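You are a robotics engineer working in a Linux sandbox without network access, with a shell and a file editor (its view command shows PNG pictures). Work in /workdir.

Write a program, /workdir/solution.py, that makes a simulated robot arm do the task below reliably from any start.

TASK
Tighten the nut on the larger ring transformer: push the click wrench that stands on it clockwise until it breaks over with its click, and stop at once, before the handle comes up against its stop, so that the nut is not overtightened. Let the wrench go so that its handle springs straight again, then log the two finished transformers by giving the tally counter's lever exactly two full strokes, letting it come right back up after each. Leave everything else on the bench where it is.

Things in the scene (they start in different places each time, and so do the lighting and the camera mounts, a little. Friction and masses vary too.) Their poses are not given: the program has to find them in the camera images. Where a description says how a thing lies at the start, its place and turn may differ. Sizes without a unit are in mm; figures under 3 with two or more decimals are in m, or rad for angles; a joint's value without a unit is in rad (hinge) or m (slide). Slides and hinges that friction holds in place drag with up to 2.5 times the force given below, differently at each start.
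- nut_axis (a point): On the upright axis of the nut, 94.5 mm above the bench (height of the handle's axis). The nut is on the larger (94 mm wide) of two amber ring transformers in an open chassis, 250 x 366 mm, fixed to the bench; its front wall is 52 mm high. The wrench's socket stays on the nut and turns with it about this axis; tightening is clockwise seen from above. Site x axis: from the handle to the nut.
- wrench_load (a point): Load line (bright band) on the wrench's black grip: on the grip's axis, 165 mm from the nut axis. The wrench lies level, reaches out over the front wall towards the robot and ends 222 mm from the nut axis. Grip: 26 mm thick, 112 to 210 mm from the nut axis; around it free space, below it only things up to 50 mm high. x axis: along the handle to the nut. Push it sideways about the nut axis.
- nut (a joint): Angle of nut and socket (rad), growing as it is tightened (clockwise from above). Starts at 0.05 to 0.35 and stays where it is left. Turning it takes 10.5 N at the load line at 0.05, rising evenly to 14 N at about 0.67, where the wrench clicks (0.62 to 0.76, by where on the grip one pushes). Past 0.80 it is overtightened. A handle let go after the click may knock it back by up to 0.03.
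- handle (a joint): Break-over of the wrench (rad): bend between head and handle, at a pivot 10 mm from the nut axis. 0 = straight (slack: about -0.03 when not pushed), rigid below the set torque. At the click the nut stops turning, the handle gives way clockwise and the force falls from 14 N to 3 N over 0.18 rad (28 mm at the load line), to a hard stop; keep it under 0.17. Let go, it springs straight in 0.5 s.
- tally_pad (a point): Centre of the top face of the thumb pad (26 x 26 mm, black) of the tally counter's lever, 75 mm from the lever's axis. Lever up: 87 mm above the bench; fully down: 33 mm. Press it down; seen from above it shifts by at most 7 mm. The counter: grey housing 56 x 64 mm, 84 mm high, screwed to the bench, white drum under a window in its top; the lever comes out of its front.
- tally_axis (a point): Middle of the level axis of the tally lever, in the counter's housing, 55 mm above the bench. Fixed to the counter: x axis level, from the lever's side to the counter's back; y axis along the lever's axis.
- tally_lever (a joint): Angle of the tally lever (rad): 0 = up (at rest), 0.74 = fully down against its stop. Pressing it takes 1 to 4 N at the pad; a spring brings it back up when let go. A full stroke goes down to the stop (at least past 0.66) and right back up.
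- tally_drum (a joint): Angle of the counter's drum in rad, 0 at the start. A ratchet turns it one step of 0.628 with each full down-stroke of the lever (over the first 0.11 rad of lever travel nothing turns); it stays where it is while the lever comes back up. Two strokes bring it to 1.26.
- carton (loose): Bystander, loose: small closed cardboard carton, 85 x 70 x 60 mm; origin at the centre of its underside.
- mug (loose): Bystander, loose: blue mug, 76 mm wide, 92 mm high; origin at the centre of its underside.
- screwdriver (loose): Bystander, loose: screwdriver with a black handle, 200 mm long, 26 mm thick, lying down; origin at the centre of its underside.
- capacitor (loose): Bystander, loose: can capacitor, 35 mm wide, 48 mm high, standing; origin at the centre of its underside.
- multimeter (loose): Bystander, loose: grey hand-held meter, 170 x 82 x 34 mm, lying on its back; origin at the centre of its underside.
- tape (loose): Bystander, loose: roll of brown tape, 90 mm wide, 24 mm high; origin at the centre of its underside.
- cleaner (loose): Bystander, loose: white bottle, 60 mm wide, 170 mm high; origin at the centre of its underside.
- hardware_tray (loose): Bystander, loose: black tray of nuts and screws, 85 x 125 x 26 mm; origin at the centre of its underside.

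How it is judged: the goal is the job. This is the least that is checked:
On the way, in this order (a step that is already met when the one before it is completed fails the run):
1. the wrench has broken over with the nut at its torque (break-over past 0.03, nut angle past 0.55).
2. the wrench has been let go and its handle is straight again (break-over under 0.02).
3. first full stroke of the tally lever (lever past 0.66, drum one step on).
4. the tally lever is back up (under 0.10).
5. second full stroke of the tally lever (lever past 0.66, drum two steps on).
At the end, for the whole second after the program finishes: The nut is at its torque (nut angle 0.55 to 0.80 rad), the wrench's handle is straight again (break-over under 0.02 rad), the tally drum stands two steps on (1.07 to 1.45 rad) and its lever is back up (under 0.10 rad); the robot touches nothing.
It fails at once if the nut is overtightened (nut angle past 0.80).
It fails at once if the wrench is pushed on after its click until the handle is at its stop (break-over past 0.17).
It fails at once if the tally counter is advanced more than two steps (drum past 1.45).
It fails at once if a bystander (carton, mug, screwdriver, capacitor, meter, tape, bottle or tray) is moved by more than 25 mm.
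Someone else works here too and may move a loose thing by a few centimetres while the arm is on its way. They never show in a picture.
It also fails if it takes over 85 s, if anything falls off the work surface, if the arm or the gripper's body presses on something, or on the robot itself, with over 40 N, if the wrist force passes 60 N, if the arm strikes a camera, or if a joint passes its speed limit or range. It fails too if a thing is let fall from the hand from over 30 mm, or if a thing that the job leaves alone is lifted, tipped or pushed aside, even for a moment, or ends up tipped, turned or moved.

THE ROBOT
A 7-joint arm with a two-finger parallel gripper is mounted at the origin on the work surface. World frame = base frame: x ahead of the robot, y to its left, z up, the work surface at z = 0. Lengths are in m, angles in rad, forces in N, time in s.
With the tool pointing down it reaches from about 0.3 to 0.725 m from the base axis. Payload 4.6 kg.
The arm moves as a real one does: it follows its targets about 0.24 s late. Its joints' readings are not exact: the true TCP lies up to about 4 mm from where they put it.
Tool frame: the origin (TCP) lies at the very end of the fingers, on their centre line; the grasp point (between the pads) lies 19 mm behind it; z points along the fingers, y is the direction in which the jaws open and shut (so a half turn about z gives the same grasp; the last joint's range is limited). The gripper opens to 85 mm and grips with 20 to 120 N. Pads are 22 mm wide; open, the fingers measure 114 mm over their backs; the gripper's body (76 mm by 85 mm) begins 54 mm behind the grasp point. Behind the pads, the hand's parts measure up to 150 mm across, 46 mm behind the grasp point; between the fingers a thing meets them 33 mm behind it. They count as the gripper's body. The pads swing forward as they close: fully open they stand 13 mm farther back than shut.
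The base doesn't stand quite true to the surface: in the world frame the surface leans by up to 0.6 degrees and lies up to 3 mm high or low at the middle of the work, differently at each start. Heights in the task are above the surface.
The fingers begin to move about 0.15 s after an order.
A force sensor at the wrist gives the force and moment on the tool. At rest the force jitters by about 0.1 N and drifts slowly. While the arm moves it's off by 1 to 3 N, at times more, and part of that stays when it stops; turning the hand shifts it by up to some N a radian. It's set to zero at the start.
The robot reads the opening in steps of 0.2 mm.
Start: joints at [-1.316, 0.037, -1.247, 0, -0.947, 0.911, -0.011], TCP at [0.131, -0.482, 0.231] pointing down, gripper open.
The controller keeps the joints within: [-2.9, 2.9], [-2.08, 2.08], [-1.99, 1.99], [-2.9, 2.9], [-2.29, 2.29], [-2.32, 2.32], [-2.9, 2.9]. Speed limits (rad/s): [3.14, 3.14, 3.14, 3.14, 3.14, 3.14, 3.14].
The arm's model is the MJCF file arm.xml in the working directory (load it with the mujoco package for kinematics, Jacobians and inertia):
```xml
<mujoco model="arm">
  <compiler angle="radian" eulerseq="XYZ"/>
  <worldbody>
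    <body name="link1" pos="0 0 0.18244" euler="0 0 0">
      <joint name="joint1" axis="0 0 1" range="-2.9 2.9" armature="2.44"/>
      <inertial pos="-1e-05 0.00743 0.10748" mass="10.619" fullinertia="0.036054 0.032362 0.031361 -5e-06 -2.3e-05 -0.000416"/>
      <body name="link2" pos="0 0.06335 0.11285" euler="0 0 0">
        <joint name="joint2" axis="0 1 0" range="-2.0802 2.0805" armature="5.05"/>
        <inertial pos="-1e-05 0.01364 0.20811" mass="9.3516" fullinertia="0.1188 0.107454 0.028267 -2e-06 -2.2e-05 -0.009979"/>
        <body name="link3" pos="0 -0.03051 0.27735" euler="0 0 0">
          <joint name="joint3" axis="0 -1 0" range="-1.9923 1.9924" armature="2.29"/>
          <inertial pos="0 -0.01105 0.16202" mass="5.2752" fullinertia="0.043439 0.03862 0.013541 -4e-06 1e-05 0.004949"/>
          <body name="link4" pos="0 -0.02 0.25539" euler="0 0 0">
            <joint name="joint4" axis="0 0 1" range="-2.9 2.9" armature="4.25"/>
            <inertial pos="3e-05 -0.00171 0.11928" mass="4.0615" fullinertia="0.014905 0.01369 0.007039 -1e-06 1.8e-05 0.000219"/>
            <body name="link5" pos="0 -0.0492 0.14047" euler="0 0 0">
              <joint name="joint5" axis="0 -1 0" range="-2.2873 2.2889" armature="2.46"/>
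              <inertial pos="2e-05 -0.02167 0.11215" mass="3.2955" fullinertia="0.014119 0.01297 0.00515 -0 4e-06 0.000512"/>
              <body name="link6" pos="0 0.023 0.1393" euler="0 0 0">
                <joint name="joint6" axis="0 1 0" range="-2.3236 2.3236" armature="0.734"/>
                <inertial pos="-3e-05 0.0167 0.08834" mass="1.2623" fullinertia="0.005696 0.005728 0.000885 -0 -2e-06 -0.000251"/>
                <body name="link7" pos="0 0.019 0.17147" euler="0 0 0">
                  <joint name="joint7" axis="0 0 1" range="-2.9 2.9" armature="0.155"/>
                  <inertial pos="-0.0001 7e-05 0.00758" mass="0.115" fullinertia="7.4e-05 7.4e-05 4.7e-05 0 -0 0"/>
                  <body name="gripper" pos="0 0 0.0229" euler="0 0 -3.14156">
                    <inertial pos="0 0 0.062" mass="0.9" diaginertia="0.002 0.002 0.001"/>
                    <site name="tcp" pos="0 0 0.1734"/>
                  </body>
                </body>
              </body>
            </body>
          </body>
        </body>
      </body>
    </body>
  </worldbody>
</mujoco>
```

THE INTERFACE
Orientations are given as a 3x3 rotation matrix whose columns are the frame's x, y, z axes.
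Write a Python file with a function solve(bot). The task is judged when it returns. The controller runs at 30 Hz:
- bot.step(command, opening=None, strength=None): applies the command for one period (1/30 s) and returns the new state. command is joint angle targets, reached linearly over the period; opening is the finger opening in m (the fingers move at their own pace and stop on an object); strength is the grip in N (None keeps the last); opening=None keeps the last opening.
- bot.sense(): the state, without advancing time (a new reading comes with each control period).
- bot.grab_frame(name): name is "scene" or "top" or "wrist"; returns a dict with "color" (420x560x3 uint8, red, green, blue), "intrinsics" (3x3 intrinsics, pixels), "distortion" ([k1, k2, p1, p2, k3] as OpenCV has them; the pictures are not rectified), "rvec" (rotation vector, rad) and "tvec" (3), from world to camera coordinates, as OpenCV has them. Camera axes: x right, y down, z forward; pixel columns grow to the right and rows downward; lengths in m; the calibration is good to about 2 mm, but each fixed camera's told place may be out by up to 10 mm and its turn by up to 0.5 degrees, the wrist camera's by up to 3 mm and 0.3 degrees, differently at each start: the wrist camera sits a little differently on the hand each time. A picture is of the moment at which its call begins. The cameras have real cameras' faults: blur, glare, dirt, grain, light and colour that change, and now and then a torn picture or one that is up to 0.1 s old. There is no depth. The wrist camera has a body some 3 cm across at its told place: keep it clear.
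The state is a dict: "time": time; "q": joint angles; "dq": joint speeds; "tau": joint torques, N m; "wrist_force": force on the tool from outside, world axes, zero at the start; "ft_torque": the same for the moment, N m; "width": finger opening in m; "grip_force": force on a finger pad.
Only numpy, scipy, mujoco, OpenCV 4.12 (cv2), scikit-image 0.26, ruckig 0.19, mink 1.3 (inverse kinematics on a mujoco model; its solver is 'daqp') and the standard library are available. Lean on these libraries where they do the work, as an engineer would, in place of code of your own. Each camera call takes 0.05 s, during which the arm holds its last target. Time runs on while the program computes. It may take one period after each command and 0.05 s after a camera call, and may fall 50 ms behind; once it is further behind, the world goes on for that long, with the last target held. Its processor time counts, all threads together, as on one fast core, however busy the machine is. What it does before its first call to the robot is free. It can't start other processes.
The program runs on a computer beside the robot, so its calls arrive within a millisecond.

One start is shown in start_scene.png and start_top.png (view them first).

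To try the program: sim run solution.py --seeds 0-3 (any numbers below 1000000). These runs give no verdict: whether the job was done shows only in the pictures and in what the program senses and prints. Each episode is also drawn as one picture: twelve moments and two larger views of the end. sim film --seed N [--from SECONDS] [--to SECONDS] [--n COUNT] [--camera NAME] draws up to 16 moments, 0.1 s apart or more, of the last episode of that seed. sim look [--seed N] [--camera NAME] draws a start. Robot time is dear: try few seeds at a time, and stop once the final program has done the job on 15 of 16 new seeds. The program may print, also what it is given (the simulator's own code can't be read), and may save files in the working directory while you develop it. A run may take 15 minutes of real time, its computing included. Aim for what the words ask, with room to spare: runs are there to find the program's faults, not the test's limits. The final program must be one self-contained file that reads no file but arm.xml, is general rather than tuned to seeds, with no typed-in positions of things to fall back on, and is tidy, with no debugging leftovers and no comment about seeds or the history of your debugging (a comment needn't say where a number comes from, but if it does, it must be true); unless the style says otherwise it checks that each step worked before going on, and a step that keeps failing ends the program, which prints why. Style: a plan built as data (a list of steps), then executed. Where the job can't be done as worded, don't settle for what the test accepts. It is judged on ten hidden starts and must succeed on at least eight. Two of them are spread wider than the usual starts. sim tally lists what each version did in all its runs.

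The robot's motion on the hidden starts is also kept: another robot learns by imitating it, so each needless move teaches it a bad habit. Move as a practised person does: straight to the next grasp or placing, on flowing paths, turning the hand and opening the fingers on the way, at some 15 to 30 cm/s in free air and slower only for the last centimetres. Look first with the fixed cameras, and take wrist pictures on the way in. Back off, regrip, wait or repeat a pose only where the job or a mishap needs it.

```bash
cd /workdir; ls -la; sim --help; nproc; python -V
```

View /workdir/start_scene.png

View /workdir/start_top.png

```text
total 712
drwxr-xr-x  3 agent agent   4096 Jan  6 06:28 .
drwxr-xr-x 23 root  root    4096 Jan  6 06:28 ..
-rw-r--r--  1 agent agent   2422 Jan  1  1970 arm.xml
drwxr-xr-x  2 agent agent   4096 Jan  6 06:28 pics
-rw-r--r--  1 agent agent 400405 Jan  1  1970 start_scene.png
-rw-r--r--  1 agent agent 311122 Jan  1  1970 start_top.png
usage: sim [-h] {run,look,film,tally} ...

positional arguments:
  {run,look,film,tally}

options:
  -h, --help            show this help message and exit
4
Python 3.13.15
```

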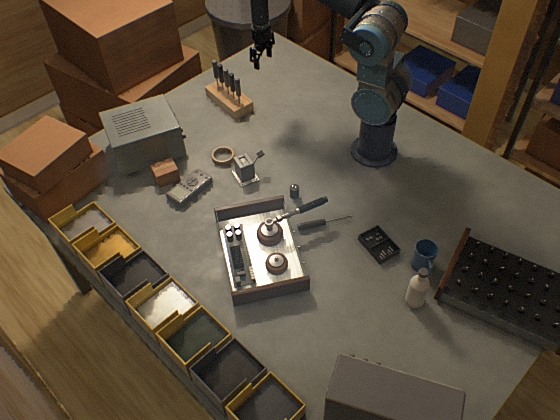

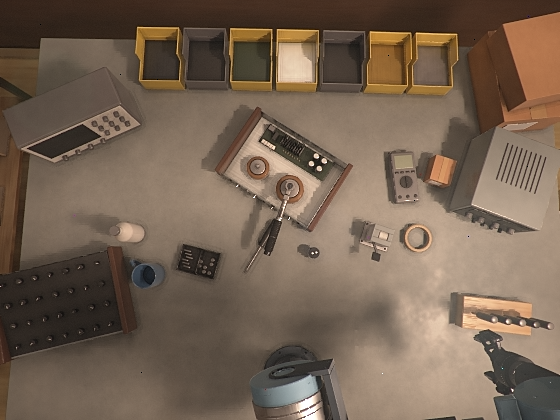

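```bash
cd /workdir; for c in run look film tally; do sim $c --help; done; ls pics; sim look --seed 1; ls pics; pip list 2>/dev/null
```

```text
usage: sim run [-h] [--seeds SEEDS] [--film] program

positional arguments:
  program

options:
  -h, --help     show this help message and exit
  --seeds SEEDS
  --film
usage: sim look [-h] [--seed SEED] [--camera CAMERA]

options:
  -h, --help       show this help message and exit
  --seed SEED
  --camera CAMERA
usage: sim film [-h] [--seed SEED] [--from START] [--to STOP] [--n N]
                [--camera CAMERA]

options:
  -h, --help       show this help message and exit
  --seed SEED
  --from START
  --to STOP
  --n N
  --camera CAMERA
usage: sim tally [-h] [program]

positional arguments:
  program

options:
  -h, --help  show this help message and exit
picture: /workdir/pics/look_1.png
look_1.png
```

View /workdir/pics/look_1.png

```bash
cd /workdir; mkdir -p d; cat > cap.py <<'E'
import numpy as np, pickle, os, time
def solve(bot):
    s=bot.sense()
    out={'s':s}
    for n in ['scene','top','wrist','top','scene']:
        out.setdefault(n,[]).append(bot.grab_frame(n))
    i=0
    while os.path.exists(f'd/cap_{i}.pkl'): i+=1
    pickle.dump(out,open(f'd/cap_{i}.pkl','wb'))
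    print(i,os.getcwd(),s)
    for n in ['scene','top','wrist']:
        print(n,{k:v for k,v in out[n][0].items() if k!='color'})
E
time sim run cap.py --seeds 0-1; ls d pics; python -c "
import cv2;print(cv2.imread('pics/look_1.png').shape)"
```

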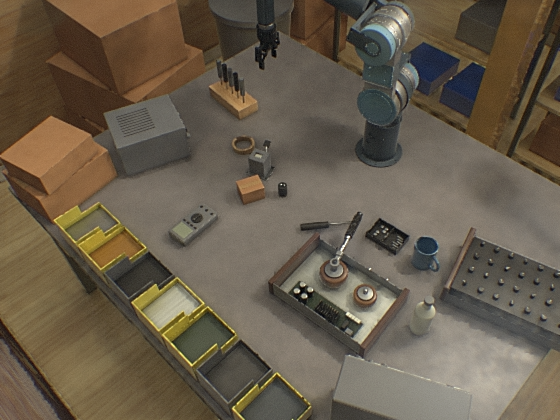

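```text
seed 0: ran (1.55 s)
  peaks (forces smoothed over 0.04 s; joint_speed as a share of its limit): {'wrist_N': 0.05, 'joint_speed': 0.0}
  printed:
    1 /workdir {'time': 0.0, 'q': array([-1.31630198e+00,  3.71774660e-02, -1.24720606e+00,  6.00136298e-05,
           -9.47191335e-01,  9.10691710e-01, -1.12949764e-02]), 'dq': array([-0.00397877, -0.00161885, -0.00332872,  0.0001588 ,  0.00167279,
            0.00485819,  0.00049446]), 'tau': array([-1.25124375e-01, -4.98209942e+01,  4.81920899e+01, -3.01583145e+00,
            5.35405915e+00, -1.80109663e-02,  3.15267367e-02]), 'wrist_force': array([0., 0., 0.]), 'ft_torque': array([-0.00344214, -0.0022265 , -0.00517752]), 'grip_force': 0.0, 'width': 0.0854}
    scene {'intrinsics': array([[532.7,   0. , 292.8],
           [  0. , 532.7, 218.6],
           [  0. ,   0. ,   1. ]]), 'distortion': array([-0.0148,  0.    ,  0.    ,  0.    ,  0.    ]), 'rvec': array([ 1.07470399,  2.51131722, -0.87078551]), 'tvec': array([ 0.30676141, -0.25208816,  2.12717268])}
    top {'intrinsics': array([[378.09916667,   0.        , 283.57166667],
           [  0.        , 377.62083333, 209.75083333],
           [  0.        ,   0.        ,   1.        ]]), 'distortion': array([-0.0562 ,  0.06441,  0.0006 ,  0.00081, -0.02084]), 'rvec': array([ 2.17410628, -2.15700775,  0.10383639]), 'tvec': array([0.03841281, 0.51679568, 1.18936854])}
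    wrist {'intrinsics': array([[430.6225,   0.    , 276.805 ],
           [  0.    , 430.6225, 189.9875],
           [  0.    ,   0.    ,   1.    ]]), 'distortion': array([0., 0., 0., 0., 0.]), 'rvec': array([-0.4074499 ,  3.04659118,  0.43176715]), 'tvec': array([-0.0078922 ,  0.44427973,  0.51775266])}
seed 1: ran (1.55 s)
  peaks (forces smoothed over 0.04 s; joint_speed as a share of its limit): {'wrist_N': 0.04, 'joint_speed': 0.0}
  printed:
    0 /workdir {'time': 0.0, 'q': array([-1.31630250e+00,  3.71348210e-02, -1.24721055e+00,  5.52441735e-05,
           -9.47188855e-01,  9.10699739e-01, -1.13013247e-02]), 'dq': array([-0.00340756, -0.00130736,  0.0044991 ,  0.0034779 ,  0.00168165,
            0.00283062,  0.00179208]), 'tau': array([ 3.81515974e-01, -5.52200998e+01,  4.82285853e+01, -2.88068885e+00,
            5.35469604e+00,  8.45726951e-03,  3.09671675e-02]), 'wrist_force': array([0., 0., 0.]), 'ft_torque': array([ 0.00510923, -0.01168967,  0.00345851]), 'grip_force': 0.0, 'width': 0.0854}
    scene {'intrinsics': array([[532.7,   0. , 292.8],
           [  0. , 532.7, 218.6],
           [  0. ,   0. ,   1. ]]), 'distortion': array([-0.0148,  0.    ,  0.    ,  0.    ,  0.    ]), 'rvec': array([ 1.0675578 ,  2.53585007, -0.89072596]), 'tvec': array([ 0.34428272, -0.28027465,  2.11634133])}
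    top {'intrinsics': array([[378.09916667,   0.        , 283.57166667],
           [  0.        , 377.62083333, 209.75083333],
           [  0.        ,   0.        ,   1.        ]]), 'distortion': array([-0.0562 ,  0.06441,  0.0006 ,  0.00081, -0.02084]), 'rvec': array([ 2.19883003, -2.1643958 ,  0.13193744]), 'tvec': array([0.02937891, 0.51410031, 1.16946831])}
    wrist {'intrinsics': array([[430.6225,   0.    , 276.805 ],
           [  0.    , 430.6225, 189.9875],
           [  0.    ,   0.    ,   1.    ]]), 'distortion': array([0., 0., 0., 0., 0.]), 'rvec': array([-0.40744811,  3.04663008,  0.43158875]), 'tvec': array([-0.0078946 ,  0.44431321,  0.51776385])}
2 run
d:
cap_0.pkl
cap_1.pkl

pics:
look_1.png
(420, 560, 3)

real	0m5.501s
user	0m0.016s
sys	0m0.013s
```

```bash
cd /workdir; cat > cap.py <<'E'
import numpy as np, pickle, os, time, hashlib
def solve(bot):
    s=bot.sense()
    out={'s':s}
    for n in ['scene','top','wrist','top','scene']:
        out.setdefault(n,[]).append(bot.grab_frame(n))
    h=hashlib.md5(out['top'][0]['tvec'].tobytes()).hexdigest()[:6]
    pickle.dump(out,open(f'd/h_{h}.pkl','wb'))
    print(h)
E
mv d/cap_1.pkl d/s0.pkl; mv d/cap_0.pkl d/s1.pkl
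sim run cap.py --seeds 2-15 > o.txt; python - <<'E'
import re,os
t=open('o.txt').read()
for s,h in re.findall(r'seed (\d+):.*?printed:\s+(\w+)',t,re.S): os.rename(f'd/h_{h}.pkl',f'd/s{s}.pkl')
import pickle,cv2,numpy as np
for cam in ['top','scene']:
  for g in range(2):
    ims=[pickle.load(open(f'd/s{i}.pkl','rb'))[cam][0]['color'][...,::-1] for i in range(g*8,g*8+8)]
    ims.append(pickle.load(open(f'd/s{g}.pkl','rb'))['wrist'][0]['color'][...,::-1])
    cv2.imwrite(f'pics/{cam}{g}.png',np.vstack([np.hstack(ims[i*3:i*3+3]) for i in range(3)]))
E
tail -5 o.txt
```

View /workdir/pics/top0.png

View /workdir/pics/top1.png

View /workdir/pics/scene0.png

```text
seed 15: ran (1.55 s)
  peaks (forces smoothed over 0.04 s; joint_speed as a share of its limit): {'wrist_N': 0.04, 'joint_speed': 0.0}
  printed:
    0349b9
14 run
```

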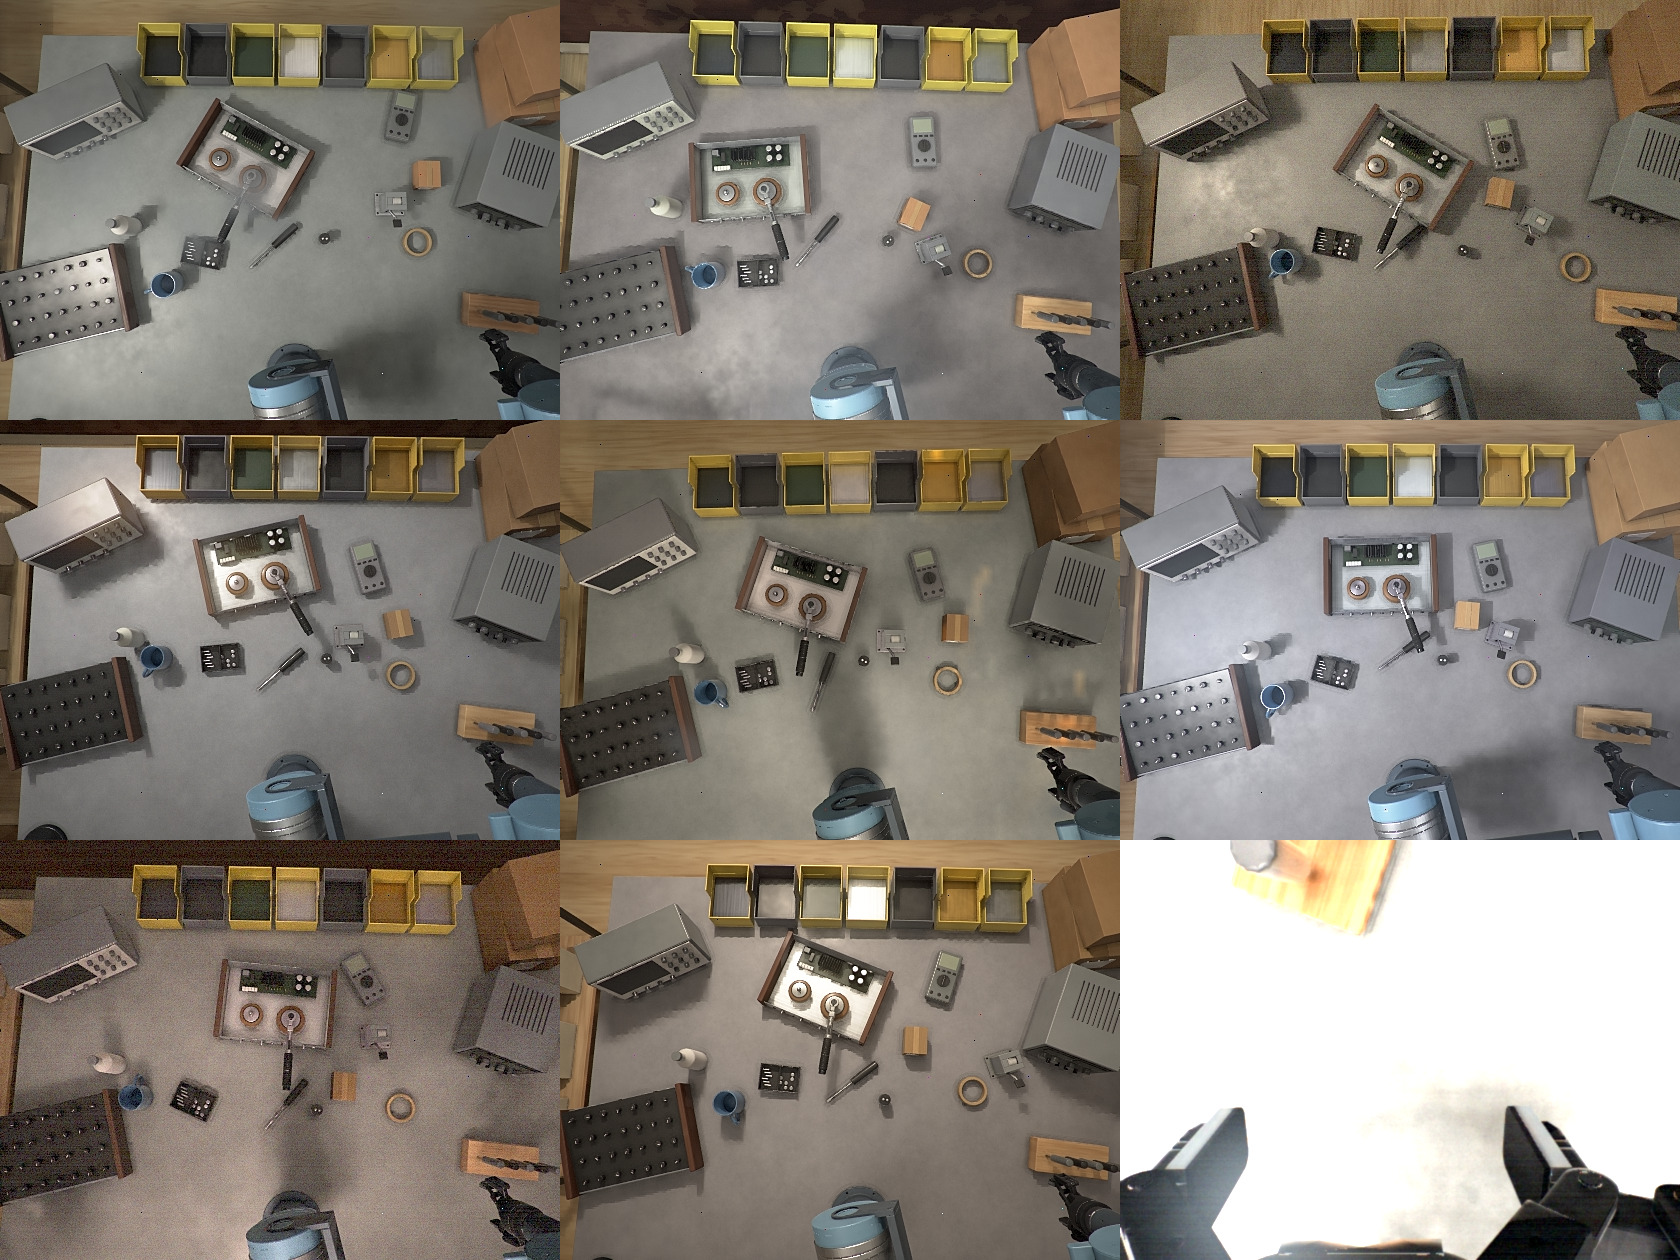

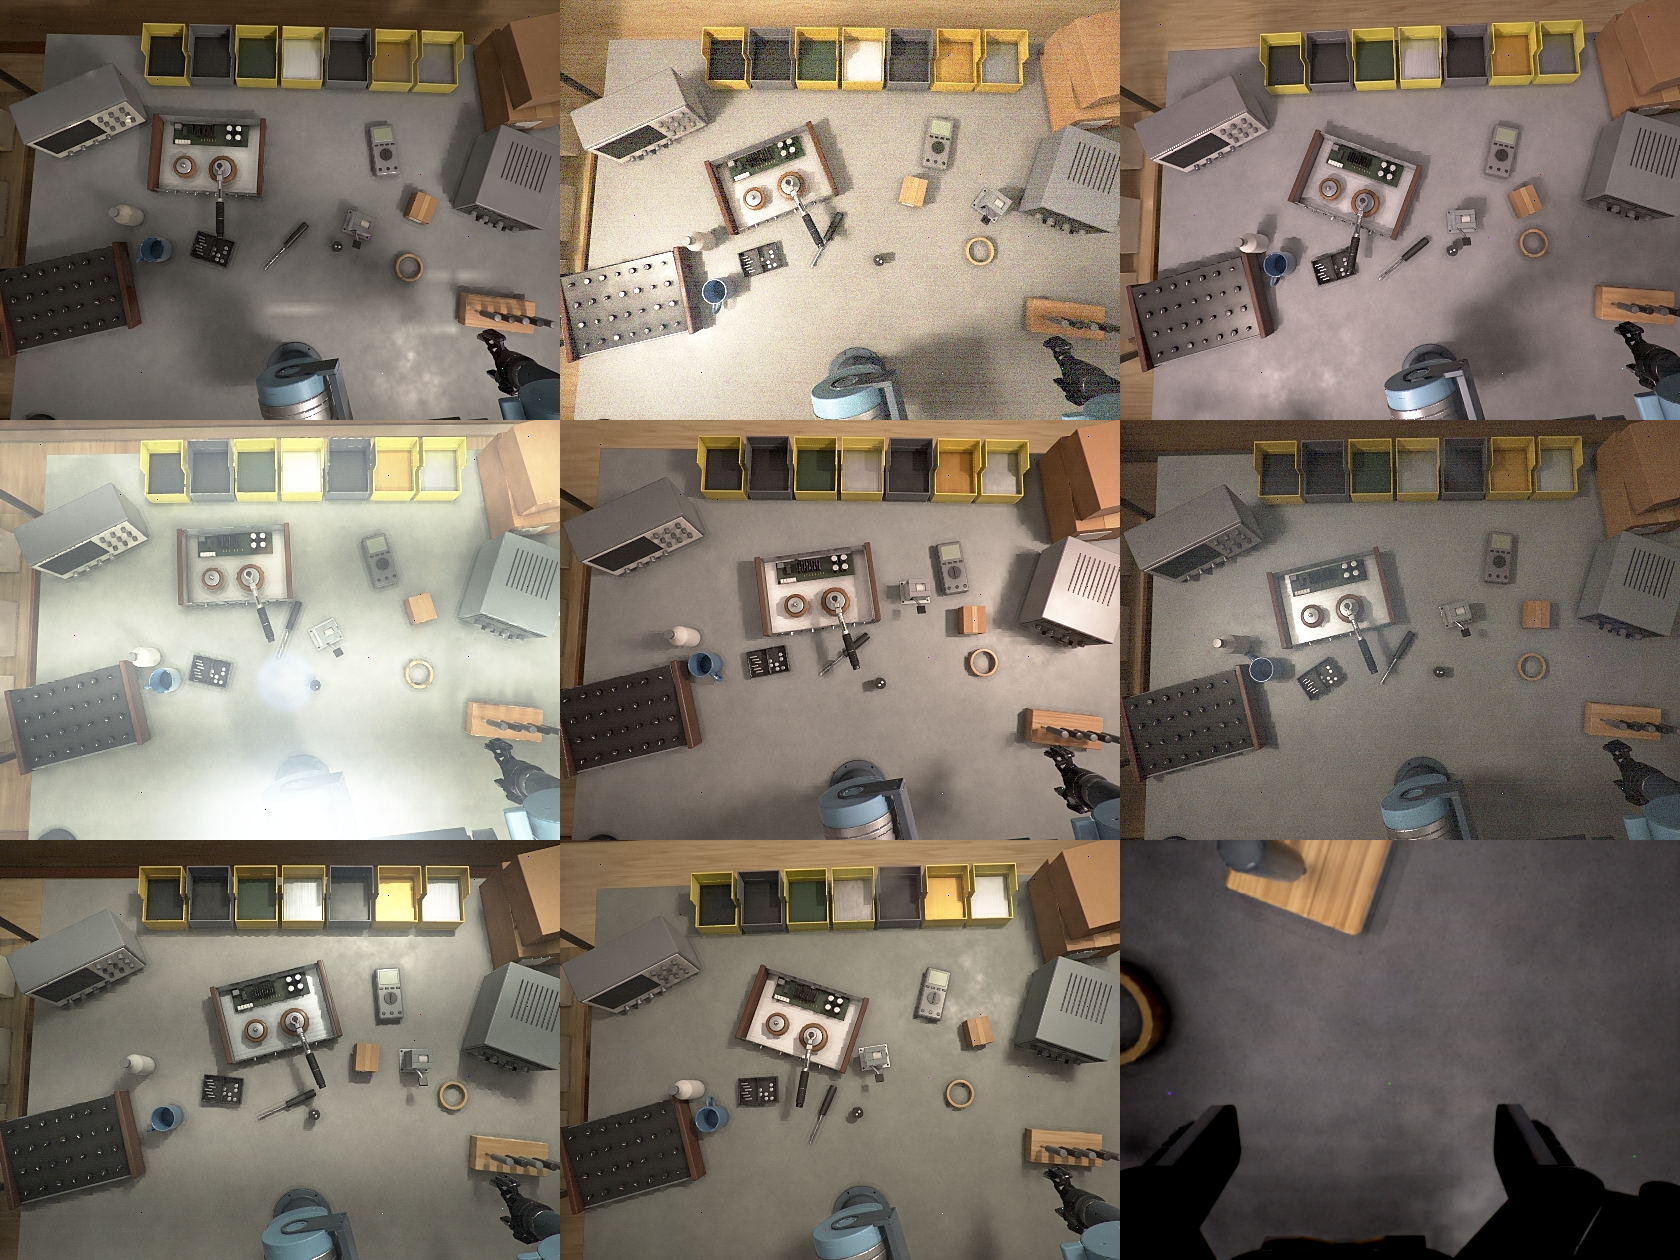

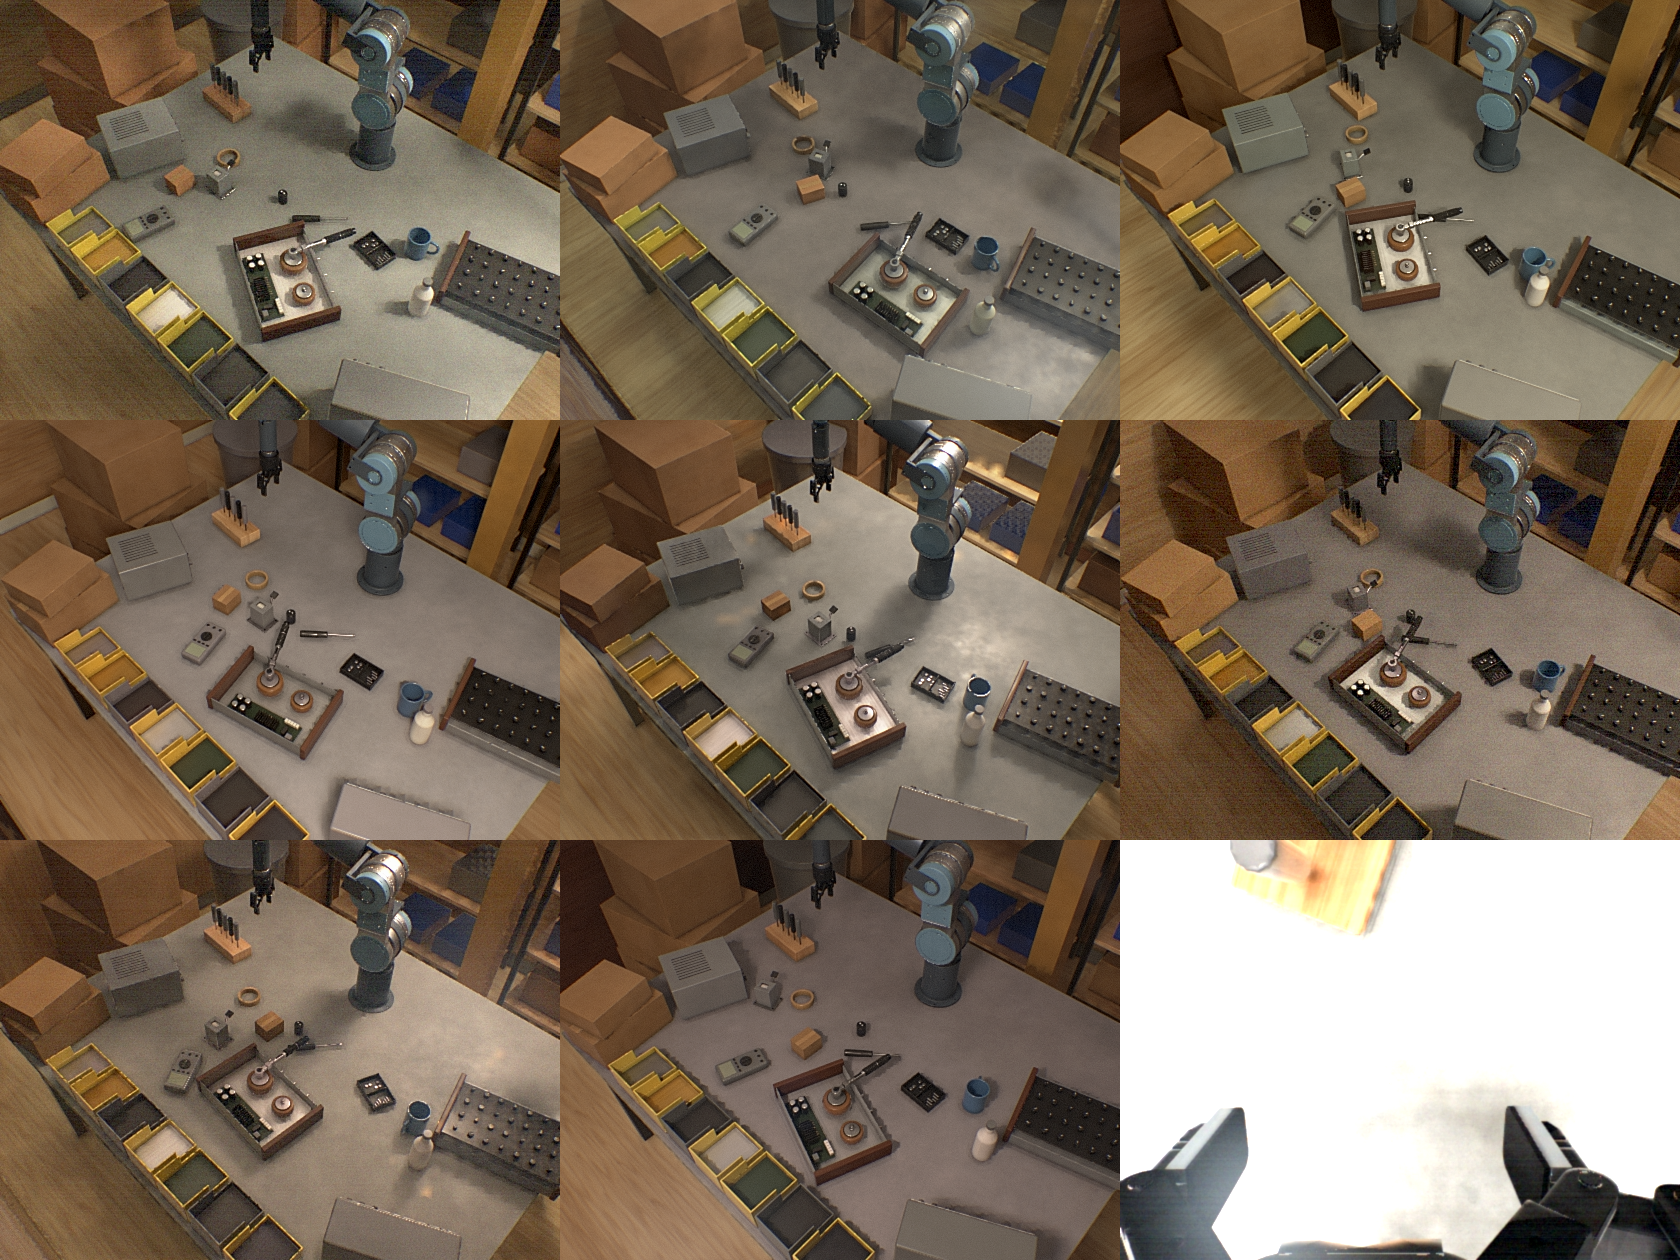

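```bash
cd /workdir; cat > lib0.py <<'E'
import pickle,cv2,numpy as np,mujoco
np.set_printoptions(precision=4,suppress=True,linewidth=150)
def load(i): return pickle.load(open(f'd/s{i}.pkl','rb'))
def proj(f,P): return cv2.projectPoints(np.asarray(P,float).reshape(-1,3),f['rvec'],f['tvec'],f['intrinsics'],f['distortion'])[0].reshape(-1,2)
def cam(f):
    R=cv2.Rodrigues(f['rvec'])[0]; return R.T,-R.T@f['tvec']
def back(f,uv,z):
    n=cv2.undistortPoints(np.array([[uv]],float),f['intrinsics'],f['distortion']).ravel()
    R,c=cam(f); d=R@np.r_[n,1]; return c+d*(z-c[2])/d[2]
m=mujoco.MjModel.from_xml_path('arm.xml'); d=mujoco.MjData(m)
def fk(q):
    d.qpos[:]=q; mujoco.mj_kinematics(m,d); return d.site_xpos[0].copy(),d.site_xmat[0].reshape(3,3).copy()
E
python - <<'E'
from lib0 import *
for i in range(3):
    D=load(i); p,R=fk(D['s']['q'])
    for n in ['top','scene']: print(n,cam(D[n][0])[1])
    Rc,c=cam(D['wrist'][0]); print(p,R,R.T@(c-p),R.T@Rc,sep='\n')
tal={0:(395,205),1:(372,248),2:(415,220),3:(348,217),4:(330,220),5:(385,215),6:(377,197),7:(443,222),8:(357,222),9:(430,203),10:(341,220),11:(326,212),12:(355,170),13:(336,195),14:(416,220),15:(314,217)}
nut={0:(252,177),1:(207,190),2:(289,187),3:(276,155),4:(251,187),5:(278,168),6:(290,179),7:(273,166),8:(222,170),9:(231,185),10:(243,203),11:(250,157),12:(276,180),13:(229,187),14:(295,181),15:(253,197)}
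rows=[]
for i in range(16):
    D=load(i); f=D['top'][0]; P=back(f,tal[i],.07); N=back(f,nut[i],.09); print(i,P,N)
    r=[]
    for n in ['top','scene']:
        u=proj(D[n][0],P)[0]
        r.append(cv2.resize(cv2.getRectSubPix(D[n][0]['color'],(64,64),tuple(map(float,u))),None,fx=3.5,fy=3.5,interpolation=cv2.INTER_CUBIC))
    rows.append(np.hstack(r))
cv2.imwrite('pics/z.png',np.vstack([np.hstack(rows[i*4:i*4+4]) for i in range(4)])[...,::-1])
E
```

View /workdir/pics/z.png

```text
top [0.392  0.0338 1.2362]
scene [1.3328 0.8085 1.5009]
[ 0.1313 -0.4823  0.231 ]
[[ 0.2627 -0.9649 -0.0001]
 [-0.9649 -0.2627  0.0007]
 [-0.0007 -0.0001 -1.    ]]
[ 0.0708  0.0076 -0.1429]
[[ 0.0002 -0.9608 -0.2773]
 [ 1.      0.      0.0006]
 [-0.0006 -0.2773  0.9608]]
top [0.3963 0.0636 1.2132]
scene [1.3307 0.8395 1.4834]
[ 0.1313 -0.4823  0.231 ]
[[ 0.2627 -0.9649 -0.0001]
 [-0.9649 -0.2627  0.0006]
 [-0.0006 -0.0001 -1.    ]]
[ 0.0708  0.0076 -0.143 ]
[[ 0.0002 -0.9608 -0.2772]
 [ 1.      0.      0.0006]
 [-0.0005 -0.2772  0.9608]]
top [0.3854 0.0239 1.2171]
scene [1.3011 0.8359 1.4909]
[ 0.1313 -0.4823  0.2311]
[[ 0.2627 -0.9649 -0.0001]
 [-0.9649 -0.2627  0.0005]
 [-0.0005 -0.0001 -1.    ]]
[ 0.0708  0.0076 -0.143 ]
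[[ 0.0002 -0.9608 -0.2772]
 [ 1.      0.      0.0006]
 [-0.0006 -0.2772  0.9608]]
0 [ 0.5296 -0.3043  0.07  ] [0.6108 0.1401 0.09  ]
1 [ 0.397  -0.2315  0.07  ] [0.5628 0.2692 0.09  ]
2 [ 0.4725 -0.3286  0.07  ] [0.5714 0.0515 0.09  ]
3 [ 0.4691 -0.1677  0.07  ] [0.6576 0.0594 0.09  ]
4 [ 0.4871 -0.1088  0.07  ] [0.5947 0.1319 0.09  ]
5 [ 0.4829 -0.2839  0.07  ] [0.6307 0.0481 0.09  ]
6 [ 0.5696 -0.2554  0.07  ] [0.6157 0.0144 0.09  ]
7 [ 0.4884 -0.4291  0.07  ] [0.6441 0.0954 0.09  ]
8 [ 0.4755 -0.189   0.07  ] [0.6279 0.2369 0.09  ]
9 [ 0.5575 -0.3951  0.07  ] [0.6018 0.22   0.09  ]
10 [ 0.4729 -0.1059  0.07  ] [0.534  0.1932 0.09  ]
11 [ 0.4727 -0.0713  0.07  ] [0.6433 0.1645 0.09  ]
12 [ 0.6222 -0.1595  0.07  ] [0.5846 0.0838 0.09  ]
13 [ 0.5504 -0.105   0.07  ] [0.5792 0.2267 0.09  ]
14 [ 0.4959 -0.3385  0.07  ] [0.6098 0.0343 0.09  ]
15 [ 0.4976 -0.0505  0.07  ] [0.5625 0.1357 0.09  ]
```

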